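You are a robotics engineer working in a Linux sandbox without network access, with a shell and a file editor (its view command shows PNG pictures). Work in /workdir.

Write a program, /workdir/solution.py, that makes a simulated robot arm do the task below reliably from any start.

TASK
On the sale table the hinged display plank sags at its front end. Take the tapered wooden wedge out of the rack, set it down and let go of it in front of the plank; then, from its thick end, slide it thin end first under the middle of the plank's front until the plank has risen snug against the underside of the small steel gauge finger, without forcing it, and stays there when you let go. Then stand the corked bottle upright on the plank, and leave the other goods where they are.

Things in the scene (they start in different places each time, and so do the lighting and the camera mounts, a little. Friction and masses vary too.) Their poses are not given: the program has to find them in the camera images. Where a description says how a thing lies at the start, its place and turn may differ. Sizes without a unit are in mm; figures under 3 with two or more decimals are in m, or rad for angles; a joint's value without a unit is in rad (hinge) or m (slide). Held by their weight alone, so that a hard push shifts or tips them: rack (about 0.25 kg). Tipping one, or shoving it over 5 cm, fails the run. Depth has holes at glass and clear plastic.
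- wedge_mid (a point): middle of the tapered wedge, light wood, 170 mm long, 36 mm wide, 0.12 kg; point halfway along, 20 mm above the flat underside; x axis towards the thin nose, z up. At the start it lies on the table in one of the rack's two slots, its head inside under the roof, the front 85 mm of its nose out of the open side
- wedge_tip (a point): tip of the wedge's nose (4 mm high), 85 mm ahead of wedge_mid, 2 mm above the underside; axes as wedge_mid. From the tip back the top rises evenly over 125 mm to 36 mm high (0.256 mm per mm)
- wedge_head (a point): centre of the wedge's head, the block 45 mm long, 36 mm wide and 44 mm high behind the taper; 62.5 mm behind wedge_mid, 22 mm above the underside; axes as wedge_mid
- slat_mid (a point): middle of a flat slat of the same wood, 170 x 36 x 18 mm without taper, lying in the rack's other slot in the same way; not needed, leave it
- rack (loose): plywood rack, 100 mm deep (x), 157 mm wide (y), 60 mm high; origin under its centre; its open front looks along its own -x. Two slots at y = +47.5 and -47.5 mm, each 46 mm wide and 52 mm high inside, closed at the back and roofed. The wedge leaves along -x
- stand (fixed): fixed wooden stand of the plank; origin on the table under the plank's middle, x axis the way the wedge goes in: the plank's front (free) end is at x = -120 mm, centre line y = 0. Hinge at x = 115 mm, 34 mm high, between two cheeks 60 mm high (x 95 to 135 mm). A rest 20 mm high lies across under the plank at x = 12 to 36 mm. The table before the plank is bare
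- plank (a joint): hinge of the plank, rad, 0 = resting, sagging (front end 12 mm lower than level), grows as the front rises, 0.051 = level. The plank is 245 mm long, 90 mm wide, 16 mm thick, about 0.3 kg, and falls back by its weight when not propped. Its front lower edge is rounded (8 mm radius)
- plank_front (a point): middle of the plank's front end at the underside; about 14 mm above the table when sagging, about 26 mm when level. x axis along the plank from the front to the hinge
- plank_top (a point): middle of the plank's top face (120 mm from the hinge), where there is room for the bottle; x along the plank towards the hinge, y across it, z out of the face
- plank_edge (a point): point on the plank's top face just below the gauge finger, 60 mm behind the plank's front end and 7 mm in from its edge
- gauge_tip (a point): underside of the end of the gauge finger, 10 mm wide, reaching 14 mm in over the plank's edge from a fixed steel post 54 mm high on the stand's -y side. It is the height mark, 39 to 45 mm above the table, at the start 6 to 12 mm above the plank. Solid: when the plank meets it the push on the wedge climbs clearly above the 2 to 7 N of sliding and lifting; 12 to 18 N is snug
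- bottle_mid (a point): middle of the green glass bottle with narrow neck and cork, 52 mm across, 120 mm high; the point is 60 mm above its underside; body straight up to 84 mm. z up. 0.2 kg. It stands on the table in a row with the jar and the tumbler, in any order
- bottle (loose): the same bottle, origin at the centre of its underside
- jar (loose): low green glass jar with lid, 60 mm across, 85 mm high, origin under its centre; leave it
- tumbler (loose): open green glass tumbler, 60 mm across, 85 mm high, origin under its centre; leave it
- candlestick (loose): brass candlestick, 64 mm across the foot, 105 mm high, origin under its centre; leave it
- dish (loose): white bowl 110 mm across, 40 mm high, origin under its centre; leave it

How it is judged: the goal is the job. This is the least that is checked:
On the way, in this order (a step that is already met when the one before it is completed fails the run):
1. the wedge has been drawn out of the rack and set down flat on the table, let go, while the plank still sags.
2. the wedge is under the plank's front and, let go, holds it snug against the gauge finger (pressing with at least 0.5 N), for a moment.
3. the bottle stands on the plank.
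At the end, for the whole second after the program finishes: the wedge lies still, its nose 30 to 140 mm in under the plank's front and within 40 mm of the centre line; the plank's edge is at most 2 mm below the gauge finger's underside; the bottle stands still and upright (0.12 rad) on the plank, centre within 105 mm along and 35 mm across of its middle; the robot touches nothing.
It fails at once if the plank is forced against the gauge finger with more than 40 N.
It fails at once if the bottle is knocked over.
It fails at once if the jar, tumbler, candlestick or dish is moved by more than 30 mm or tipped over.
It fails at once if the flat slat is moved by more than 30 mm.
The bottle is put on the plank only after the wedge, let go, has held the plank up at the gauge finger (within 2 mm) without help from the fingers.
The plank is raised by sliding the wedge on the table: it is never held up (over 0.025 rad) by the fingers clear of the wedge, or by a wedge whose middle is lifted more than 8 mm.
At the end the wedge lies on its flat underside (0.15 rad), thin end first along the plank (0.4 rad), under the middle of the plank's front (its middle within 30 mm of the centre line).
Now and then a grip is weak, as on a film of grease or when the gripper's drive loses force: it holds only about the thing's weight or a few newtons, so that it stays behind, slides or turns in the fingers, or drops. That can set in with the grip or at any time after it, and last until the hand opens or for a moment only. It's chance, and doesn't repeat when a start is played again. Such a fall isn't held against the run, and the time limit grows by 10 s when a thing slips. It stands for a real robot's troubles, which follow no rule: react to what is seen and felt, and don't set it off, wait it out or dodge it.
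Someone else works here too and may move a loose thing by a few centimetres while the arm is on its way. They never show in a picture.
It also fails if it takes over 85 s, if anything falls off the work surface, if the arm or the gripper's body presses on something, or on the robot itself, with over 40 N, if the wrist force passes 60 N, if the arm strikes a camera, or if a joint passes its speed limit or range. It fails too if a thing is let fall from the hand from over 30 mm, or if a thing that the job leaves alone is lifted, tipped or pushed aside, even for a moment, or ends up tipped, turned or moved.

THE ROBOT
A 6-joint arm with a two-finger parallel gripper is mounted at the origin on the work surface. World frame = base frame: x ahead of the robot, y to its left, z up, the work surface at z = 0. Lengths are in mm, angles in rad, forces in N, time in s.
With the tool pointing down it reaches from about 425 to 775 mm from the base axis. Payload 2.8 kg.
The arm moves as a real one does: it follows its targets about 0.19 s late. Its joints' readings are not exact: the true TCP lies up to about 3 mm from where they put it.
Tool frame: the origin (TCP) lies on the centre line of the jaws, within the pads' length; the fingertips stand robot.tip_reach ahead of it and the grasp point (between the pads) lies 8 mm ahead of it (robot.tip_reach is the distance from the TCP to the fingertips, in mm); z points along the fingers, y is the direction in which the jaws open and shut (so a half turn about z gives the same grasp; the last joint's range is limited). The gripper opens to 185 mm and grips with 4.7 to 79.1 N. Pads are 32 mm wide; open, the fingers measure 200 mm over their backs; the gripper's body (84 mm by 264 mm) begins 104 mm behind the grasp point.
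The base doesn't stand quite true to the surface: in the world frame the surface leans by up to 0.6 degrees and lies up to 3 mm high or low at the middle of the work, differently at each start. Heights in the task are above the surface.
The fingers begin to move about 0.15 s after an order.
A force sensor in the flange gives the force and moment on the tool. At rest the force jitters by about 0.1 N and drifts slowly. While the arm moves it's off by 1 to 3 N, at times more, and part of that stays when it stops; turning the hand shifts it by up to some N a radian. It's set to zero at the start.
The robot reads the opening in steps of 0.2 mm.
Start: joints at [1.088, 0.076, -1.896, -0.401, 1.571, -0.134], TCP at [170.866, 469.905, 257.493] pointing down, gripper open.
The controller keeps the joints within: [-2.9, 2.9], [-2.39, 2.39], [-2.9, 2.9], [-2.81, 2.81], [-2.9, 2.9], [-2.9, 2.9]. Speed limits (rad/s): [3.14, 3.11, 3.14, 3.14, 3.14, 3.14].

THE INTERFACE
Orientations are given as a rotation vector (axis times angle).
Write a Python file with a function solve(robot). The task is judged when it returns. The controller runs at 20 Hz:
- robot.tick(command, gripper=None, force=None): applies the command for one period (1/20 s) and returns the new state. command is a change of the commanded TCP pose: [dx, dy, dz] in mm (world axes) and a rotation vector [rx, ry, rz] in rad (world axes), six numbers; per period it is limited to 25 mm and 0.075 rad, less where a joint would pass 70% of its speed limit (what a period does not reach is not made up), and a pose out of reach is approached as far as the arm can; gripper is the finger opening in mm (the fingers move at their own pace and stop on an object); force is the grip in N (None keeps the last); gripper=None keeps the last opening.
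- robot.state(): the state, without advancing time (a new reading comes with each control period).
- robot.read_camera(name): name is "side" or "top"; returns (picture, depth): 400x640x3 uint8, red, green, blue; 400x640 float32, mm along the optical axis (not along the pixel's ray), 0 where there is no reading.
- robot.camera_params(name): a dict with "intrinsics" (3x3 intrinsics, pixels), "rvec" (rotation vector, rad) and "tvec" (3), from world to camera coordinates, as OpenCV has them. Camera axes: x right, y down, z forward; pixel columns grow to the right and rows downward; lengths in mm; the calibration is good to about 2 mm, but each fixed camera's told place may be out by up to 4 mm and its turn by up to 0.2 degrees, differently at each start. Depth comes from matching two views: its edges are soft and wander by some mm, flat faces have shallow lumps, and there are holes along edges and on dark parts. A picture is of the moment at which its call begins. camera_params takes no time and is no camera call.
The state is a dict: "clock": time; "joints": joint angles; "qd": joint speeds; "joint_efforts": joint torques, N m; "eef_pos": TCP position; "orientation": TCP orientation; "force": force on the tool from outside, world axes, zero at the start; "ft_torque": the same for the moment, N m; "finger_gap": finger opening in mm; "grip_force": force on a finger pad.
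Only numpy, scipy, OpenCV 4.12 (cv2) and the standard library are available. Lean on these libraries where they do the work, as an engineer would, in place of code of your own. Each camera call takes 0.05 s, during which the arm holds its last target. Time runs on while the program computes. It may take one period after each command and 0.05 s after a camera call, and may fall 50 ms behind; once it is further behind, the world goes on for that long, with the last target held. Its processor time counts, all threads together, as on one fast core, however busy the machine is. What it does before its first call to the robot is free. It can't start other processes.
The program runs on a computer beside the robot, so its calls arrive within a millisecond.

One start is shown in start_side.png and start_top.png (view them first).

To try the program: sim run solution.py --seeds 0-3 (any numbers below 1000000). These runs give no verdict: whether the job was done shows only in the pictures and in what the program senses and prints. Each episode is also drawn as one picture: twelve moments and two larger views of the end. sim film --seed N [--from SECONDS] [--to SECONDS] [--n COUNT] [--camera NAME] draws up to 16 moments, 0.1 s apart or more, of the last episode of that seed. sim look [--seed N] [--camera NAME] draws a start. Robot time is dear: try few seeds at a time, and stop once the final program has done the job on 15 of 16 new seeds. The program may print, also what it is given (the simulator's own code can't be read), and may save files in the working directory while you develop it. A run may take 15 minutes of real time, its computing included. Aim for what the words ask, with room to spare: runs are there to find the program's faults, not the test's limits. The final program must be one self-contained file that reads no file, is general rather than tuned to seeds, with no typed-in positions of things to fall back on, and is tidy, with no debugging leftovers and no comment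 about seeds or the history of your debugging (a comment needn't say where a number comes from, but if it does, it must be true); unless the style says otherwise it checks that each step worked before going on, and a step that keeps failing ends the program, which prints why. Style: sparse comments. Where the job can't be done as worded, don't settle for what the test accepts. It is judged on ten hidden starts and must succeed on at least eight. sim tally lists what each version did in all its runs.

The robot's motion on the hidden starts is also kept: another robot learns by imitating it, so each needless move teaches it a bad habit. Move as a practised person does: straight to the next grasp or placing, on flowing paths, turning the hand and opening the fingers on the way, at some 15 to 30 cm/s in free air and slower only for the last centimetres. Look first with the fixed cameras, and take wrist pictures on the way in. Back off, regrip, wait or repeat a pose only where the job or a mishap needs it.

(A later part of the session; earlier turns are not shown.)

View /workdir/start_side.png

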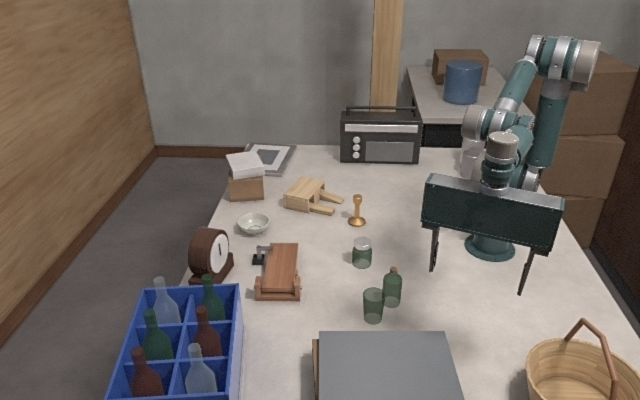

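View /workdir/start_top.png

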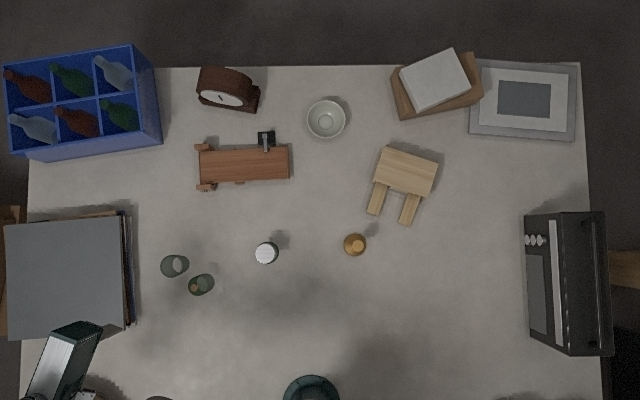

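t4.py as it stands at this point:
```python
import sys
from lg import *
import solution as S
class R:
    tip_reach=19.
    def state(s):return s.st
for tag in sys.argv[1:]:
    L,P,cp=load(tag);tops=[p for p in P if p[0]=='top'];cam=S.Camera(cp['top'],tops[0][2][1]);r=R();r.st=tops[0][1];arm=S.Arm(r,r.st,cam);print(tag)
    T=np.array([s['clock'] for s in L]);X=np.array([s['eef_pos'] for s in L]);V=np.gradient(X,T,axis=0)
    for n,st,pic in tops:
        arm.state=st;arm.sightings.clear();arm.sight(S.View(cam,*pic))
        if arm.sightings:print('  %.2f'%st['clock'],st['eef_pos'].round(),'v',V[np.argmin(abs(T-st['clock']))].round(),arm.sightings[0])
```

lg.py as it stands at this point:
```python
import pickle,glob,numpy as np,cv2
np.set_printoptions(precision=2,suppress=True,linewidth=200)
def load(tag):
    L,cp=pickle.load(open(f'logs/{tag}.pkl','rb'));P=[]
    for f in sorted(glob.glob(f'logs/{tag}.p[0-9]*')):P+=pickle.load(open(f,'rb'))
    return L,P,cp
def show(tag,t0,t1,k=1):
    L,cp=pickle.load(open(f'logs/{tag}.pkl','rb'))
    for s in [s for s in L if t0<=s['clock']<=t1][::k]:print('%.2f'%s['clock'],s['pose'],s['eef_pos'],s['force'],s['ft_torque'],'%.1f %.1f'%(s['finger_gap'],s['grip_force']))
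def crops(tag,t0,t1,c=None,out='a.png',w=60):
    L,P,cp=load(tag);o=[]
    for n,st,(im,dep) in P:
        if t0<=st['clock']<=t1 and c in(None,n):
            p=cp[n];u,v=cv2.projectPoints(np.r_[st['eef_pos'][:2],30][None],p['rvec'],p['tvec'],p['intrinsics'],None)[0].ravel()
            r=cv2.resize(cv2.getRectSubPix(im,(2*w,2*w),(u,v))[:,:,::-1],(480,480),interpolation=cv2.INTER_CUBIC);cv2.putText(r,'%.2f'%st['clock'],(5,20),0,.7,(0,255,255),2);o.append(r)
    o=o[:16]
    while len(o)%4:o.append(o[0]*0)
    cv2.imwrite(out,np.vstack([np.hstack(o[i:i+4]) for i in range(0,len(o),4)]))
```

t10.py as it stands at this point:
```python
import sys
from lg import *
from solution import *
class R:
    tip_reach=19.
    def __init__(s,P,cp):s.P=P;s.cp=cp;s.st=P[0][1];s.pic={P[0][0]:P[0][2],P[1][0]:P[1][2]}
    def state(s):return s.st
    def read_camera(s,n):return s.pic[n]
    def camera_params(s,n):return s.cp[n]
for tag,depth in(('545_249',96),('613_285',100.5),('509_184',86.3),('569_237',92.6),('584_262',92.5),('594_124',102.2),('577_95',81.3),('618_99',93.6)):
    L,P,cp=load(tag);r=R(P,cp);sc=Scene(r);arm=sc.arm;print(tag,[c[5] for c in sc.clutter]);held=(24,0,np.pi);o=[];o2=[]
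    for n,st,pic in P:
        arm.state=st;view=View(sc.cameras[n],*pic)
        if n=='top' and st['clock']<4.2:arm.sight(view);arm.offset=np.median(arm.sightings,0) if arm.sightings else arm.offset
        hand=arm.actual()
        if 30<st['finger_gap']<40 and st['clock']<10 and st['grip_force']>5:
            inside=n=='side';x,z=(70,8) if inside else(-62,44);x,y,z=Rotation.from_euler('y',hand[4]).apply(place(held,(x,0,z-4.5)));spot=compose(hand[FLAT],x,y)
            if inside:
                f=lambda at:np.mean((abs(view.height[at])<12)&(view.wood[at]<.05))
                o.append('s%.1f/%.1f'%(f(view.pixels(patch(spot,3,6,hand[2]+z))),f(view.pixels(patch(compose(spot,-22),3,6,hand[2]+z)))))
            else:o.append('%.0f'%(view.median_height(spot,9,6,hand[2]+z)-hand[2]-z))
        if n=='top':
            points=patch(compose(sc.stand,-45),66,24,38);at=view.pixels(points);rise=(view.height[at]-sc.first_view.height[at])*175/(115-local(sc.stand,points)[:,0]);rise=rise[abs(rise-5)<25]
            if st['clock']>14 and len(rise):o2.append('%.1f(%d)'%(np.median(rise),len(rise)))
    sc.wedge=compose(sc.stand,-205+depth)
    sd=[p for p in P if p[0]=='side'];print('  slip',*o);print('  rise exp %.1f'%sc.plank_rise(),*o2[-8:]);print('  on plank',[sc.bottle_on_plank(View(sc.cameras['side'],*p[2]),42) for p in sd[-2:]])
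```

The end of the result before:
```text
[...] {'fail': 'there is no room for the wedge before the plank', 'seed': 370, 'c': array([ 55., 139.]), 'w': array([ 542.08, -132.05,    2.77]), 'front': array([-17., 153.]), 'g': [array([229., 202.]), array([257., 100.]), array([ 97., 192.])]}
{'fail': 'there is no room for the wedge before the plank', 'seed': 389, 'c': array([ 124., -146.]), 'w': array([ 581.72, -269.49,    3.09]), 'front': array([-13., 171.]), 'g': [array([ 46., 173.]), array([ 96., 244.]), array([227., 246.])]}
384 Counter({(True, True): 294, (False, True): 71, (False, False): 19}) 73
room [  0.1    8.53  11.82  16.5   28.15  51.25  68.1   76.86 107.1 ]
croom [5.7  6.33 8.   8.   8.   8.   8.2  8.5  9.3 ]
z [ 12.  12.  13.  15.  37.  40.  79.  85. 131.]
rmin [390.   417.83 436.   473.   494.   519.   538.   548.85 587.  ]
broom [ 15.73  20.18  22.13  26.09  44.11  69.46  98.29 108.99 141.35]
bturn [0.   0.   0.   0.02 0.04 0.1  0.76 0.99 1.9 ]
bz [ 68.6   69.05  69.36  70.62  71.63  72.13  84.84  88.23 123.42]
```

```bash
cd /workdir; sed -i "s/print('  slip',\*o)/print('  off',arm.offset,np.array(arm.sightings).tolist(),'\\\\n  slip',*o)/" t10.py; python3 t10.py | grep -v 'rise\|on plank' | cut -c1-330;  python3 t4.py 545_249 618_99 | head -60; python3 -c "
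from lg import *
crops('618_99',6,9.7,'top',w=50,out='a.png')"
```

View /workdir/a.png

```text
545_249 [0.0, 0.0, 0.0, np.float64(59.44469054783964), 0.0, 0.0]
  off [21.   27.5  -0.26] [[23.5, 27.5, -0.6217607058973442], [11.0, 32.0, 0.32578254725279976], [10.5, 14.75, -0.4975399337030524], [21.0, 28.0, -0.2605150874086348], [32.0, 17.5, 0.09311272794462866]] 
  slip s1.0/1.0 s1.0/1.0 s1.0/0.0 s0.0/1.0 s1.0/1.0 s1.0/1.0 -69 -75 -78 -76 -76 -70 -72 -54
613_285 [0.0, 0.0, 0.0, np.float64(57.58774452508578), 0.0, 0.0, 0.0]
  off [ 9.   31.5   0.16] [[10.5, 26.5, -0.519833691211602], [2.0, 33.0, -0.6676927557496697], [19.75, 14.25, 0.1618288983461298], [9.0, 33.0, 0.8426010783353206], [-0.5, 31.5, 0.5687623336694969]] 
  slip s1.0/0.0 s0.9/0.0 s0.0/0.0 s0.9/1.0 s1.0/1.0 s0.7/0.9 s0.0/0.3 s1.0/0.0 s1.0/1.0 s0.9/1.0 s1.0/1.0 -58 -57 -57 -55 -51
509_184 [0.0, 0.0, 0.0, np.float64(61.1766485184642), 0.0, 0.0, 0.0]
  off [-10.5    8.    -0.14] [[-22.0, 28.0, -0.3110314027866252], [-10.5, 8.0, -0.13827757594567913], [-14.0, 9.0, -0.3489310993327308], [-8.0, 8.0, 0.23361775275034802], [-5.0, -1.0, 0.39663367650979353]] 
  slip s0.0/0.0 s0.0/0.0 s0.0/0.0 s0.0/0.0 s0.0/0.1 -4 -1 -2 -2 -2 -1 -2 -1 -1 -3
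569_237 [0.0, 0.0, 0.0, 0.0, 0.0, 0.0, 0.0, 0.0, 0.0]
  off [-1.    2.    1.13] [[-1.0, 1.0, 1.2738065778211762], [-0.75, 2.0, 1.27366894820058], [-1.5, 2.0, 1.1277808922215513], [-2.5, 0.0, 0.0826339419262041], [-0.5, 4.0, 0.7191134546076796]] 
  slip s0.0/0.3 s0.0/0.3 s0.0/0.3 s0.0/0.3 s0.0/0.0 -1 -3 -2 -8 300 -10
584_262 [0.0, 0.0, 0.0, 0.0, 0.0, 0.0, 0.0, 0.0]
  off [0.   0.   3.66] [[0.0, 0.0, 3.7605016834318974], [-0.25, -0.75, 3.5529638168832207], [-0.5, 0.5, 3.659653362219359], [3.0, -1.5, 3.440825855655646], [1.0, 0.0, 4.407742474271117]] 
  slip s0.0/0.7 s0.0/0.9 s0.0/0.7 s0.0/0.0 s0.0/0.7 -2 -1 0 1 2 2 -3 -2 -0 -0 -2 2
594_124 [0.0, 0.0, 0.0, 0.0, 0.0, 0.0, 0.0, 0.0, 0.0]
  off [-4.   14.   -0.98] [[-14.0, 21.0, -0.721667781942557], [-8.5, 11.0, -0.7371062210981023], [-3.0, 14.0, -1.2713680097576514], [-4.0, 14.0, -0.9783323723478645], [2.5, 3.0, -1.4510934577155439]] 
  slip s0.0/0.9 s0.0/0.8 s0.0/1.0 s0.0/0.9 s0.0/0.9 s0.0/0.2 s0.0/0.0 s0.0/0.0 s0.0/0.1 -6 -4 -40 -4 -4 -3 -8 -3 -2 -4 -3
577_95 [0.0, 0.0, 0.0, np.float64(60.56020178992193), 0.0, 0.0, 0.0, 0.0]
  off [1.   4.5  3.94] [[2.5, 2.25, 3.9446998357089242], [1.0, 4.5, 4.0044259469429875], [4.0, 5.5, 3.749895336009743], [1.0, 4.5, 3.8969690322284762], [1.0, 4.5, 4.245871300093377]] 
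  slip s0.0/0.5 s0.0/0.5 s0.0/0.7 s0.0/0.7 s0.0/1.0 s0.0/0.7 s0.0/0.8 s0.0/0.8 s0.0/0.9 s0.0/0.9 s0.0/0.0
618_99 [0.0, 0.0, 0.0, 0.0, 0.0, 0.0, 0.0]
  off [14.   12.    2.44] [[14.0, 32.0, 1.6665003707141466], [21.5, 12.75, 2.8237976906878828], [25.0, 12.0, 2.4860025154834204], [12.5, 11.0, 2.4442397217766256], [3.0, 4.75, 2.395420419476835]] 
  slip s0.2/1.0 s0.2/1.0 s0.1/0.3 s0.0/0.6 s0.2/0.8 -6 -8 -8 -8 -8 -12 -8 301 304 nan -17 -10
545_249
  0.00 [171. 470. 257.] v [-0.  0.  0.] [11.   11.   -1.91]
  0.40 [171. 469. 257.] v [ 18. -14.   5.] [11.   11.   -1.88]
  1.00 [223. 379. 238.] v [ 136. -256.  -61.] [-8.    0.   -1.26]
  1.60 [294. 236. 203.] v [ 115. -264.  -65.] [-5.    0.   -1.09]
  2.20 [353.  87. 170.] v [  88. -274.  -68.] [-4.   -1.   -0.89]
  2.80 [398. -66. 130.] v [  86. -275.  -73.] [-5.   -2.   -0.59]
  3.40 [ 445. -215.   80.] v [  71. -233. -118.] [-2.    0.   -0.56]
  6.23 [ 374. -268.   50.] v [58. 33. 27.] [-3.    0.   -0.73]
  6.53 [ 392. -251.   55.] v [66. 89. 13.] [-3.    0.   -0.33]
  6.83 [ 411. -219.   59.] v [ 70. 137.   8.] [-4.    0.   -0.41]
  7.13 [ 426. -174.   58.] v [ 51. 178.  -0.] [-3.    0.    0.01]
  7.43 [ 440. -122.   59.] v [ 51. 194.   5.] [-4.   -3.   -0.98]
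  7.73 [454. -65.  60.] v [ 64. 210.   5.] [-2.   -1.   -0.41]
  8.03 [477.  -5.  54.] v [ 96. 217. -43.] [-5.   -2.   -0.84]
  8.33 [500.  46.  41.] v [ 59. 117. -43.] [-5.    0.   -0.19]
  9.08 [507.  61.  29.] v [ 1.  1. -0.] [-2.   -1.   -0.37]
  15.48 [504.  40.  45.] v [-0.  1.  0.] [-5.  -1.   0.5]
  16.08 [502.  40.  65.] v [13. -0. 91.] [-5.    0.    0.04]
  16.68 [466.  41.  96.] v [-227.   36.   69.] [-2.    2.   -0.51]
  17.28 [365. 155. 112.] v [-59. 276.  -3.] [-5.    0.   -0.55]
  17.88 [369. 226.  92.] v [  3.   7. -63.] [-5.    0.   -1.18]
  17.98 [368. 226.  87.] v [  3.   7. -63.] [-6.    0.   -1.15]
618_99
  0.00 [171. 469. 257.] v [ 0. -0. -0.] [11.   11.    0.81]
  0.42 [172. 468. 257.] v [ 27. -32.   4.] [11.   11.    0.98]
  1.02 [226. 377. 237.] v [ 129. -229.  -57.] [-5.   1.   1.4]
  1.62 [295. 247. 206.] v [ 117. -243.  -59.] [-2.   -2.    1.72]
  2.23 [356. 106. 177.] v [  96. -262.  -61.] [0.   2.   2.34]
  2.83 [406. -40. 140.] v [  93. -263.  -65.] [-3.   -2.    2.34]
  3.42 [ 454. -187.   99.] v [  88. -263.  -95.] [1.   3.   2.13]
  4.03 [ 485. -284.   43.] v [  6. -24. -97.] [1.   4.   2.35]
  4.28 [ 486. -287.   27.] v [  7.  -7. -30.] [1.   4.   2.83]
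  5.93 [ 393. -270.   28.] v [-25.  10.  12.] [1.   4.   2.43]
  6.18 [ 392. -268.   31.] v [19. 23.  5.] [1.   3.   2.31]
  6.43 [ 413. -258.   34.] v [175.  58.  20.] [1.   3.   2.25]
  6.68 [ 453. -241.   34.] v [152.  79.  -6.] [1.   4.   2.99]
  6.93 [ 485. -223.   33.] v [125.  77.  -4.] [2.   5.   2.78]
  7.18 [ 513. -204.   32.] v [109.  81.  -2.] [0.   4.   2.89]
  7.43 [ 537. -185.   32.] v [98. 84. -1.] [1.   5.   3.65]
  7.68 [ 559. -165.   32.] v [93. 85.  2.] [-1.    5.    2.98]
  7.93 [ 581. -145.   33.] v [91. 84.  3.] [1.   5.   2.39]
  8.18 [ 602. -125.   34.] v [91. 82.  2.] [0.  4.  2.5]
  8.43 [ 623. -106.   33.] v [85. 77. -4.] [-1.    5.    2.92]
  8.68 [638. -92.  32.] v [ 34.  31. -13.] [-1.   5.   2.6]
  9.63 [642. -88.  24.] v [-2.  3. -6.] [-1.    5.    3.25]
  11.08 [ 666. -222.   40.] v [ 1. -1.  1.] [0.  4.  2.6]
  16.08 [ 646. -111.   42.] v [ 20. -44.  21.] [0.   5.   2.72]
  16.68 [ 635. -117.   89.] v [-151.   55.   53.] [-2.    5.    2.67]
  17.28 [534. -16. 113.] v [-165.  256.   13.] [-2.    6.    2.73]
  17.88 [473. 133. 112.] v [-56. 243. -21.] [-2.    1.    2.43]
  18.48 [463. 182.  81.] v [-12.   3. -57.] [-2.    2.    1.77]
  25.23 [ 435. -106.  220.] v [-1. -0. -1.] [-3.   -1.    2.39]
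```

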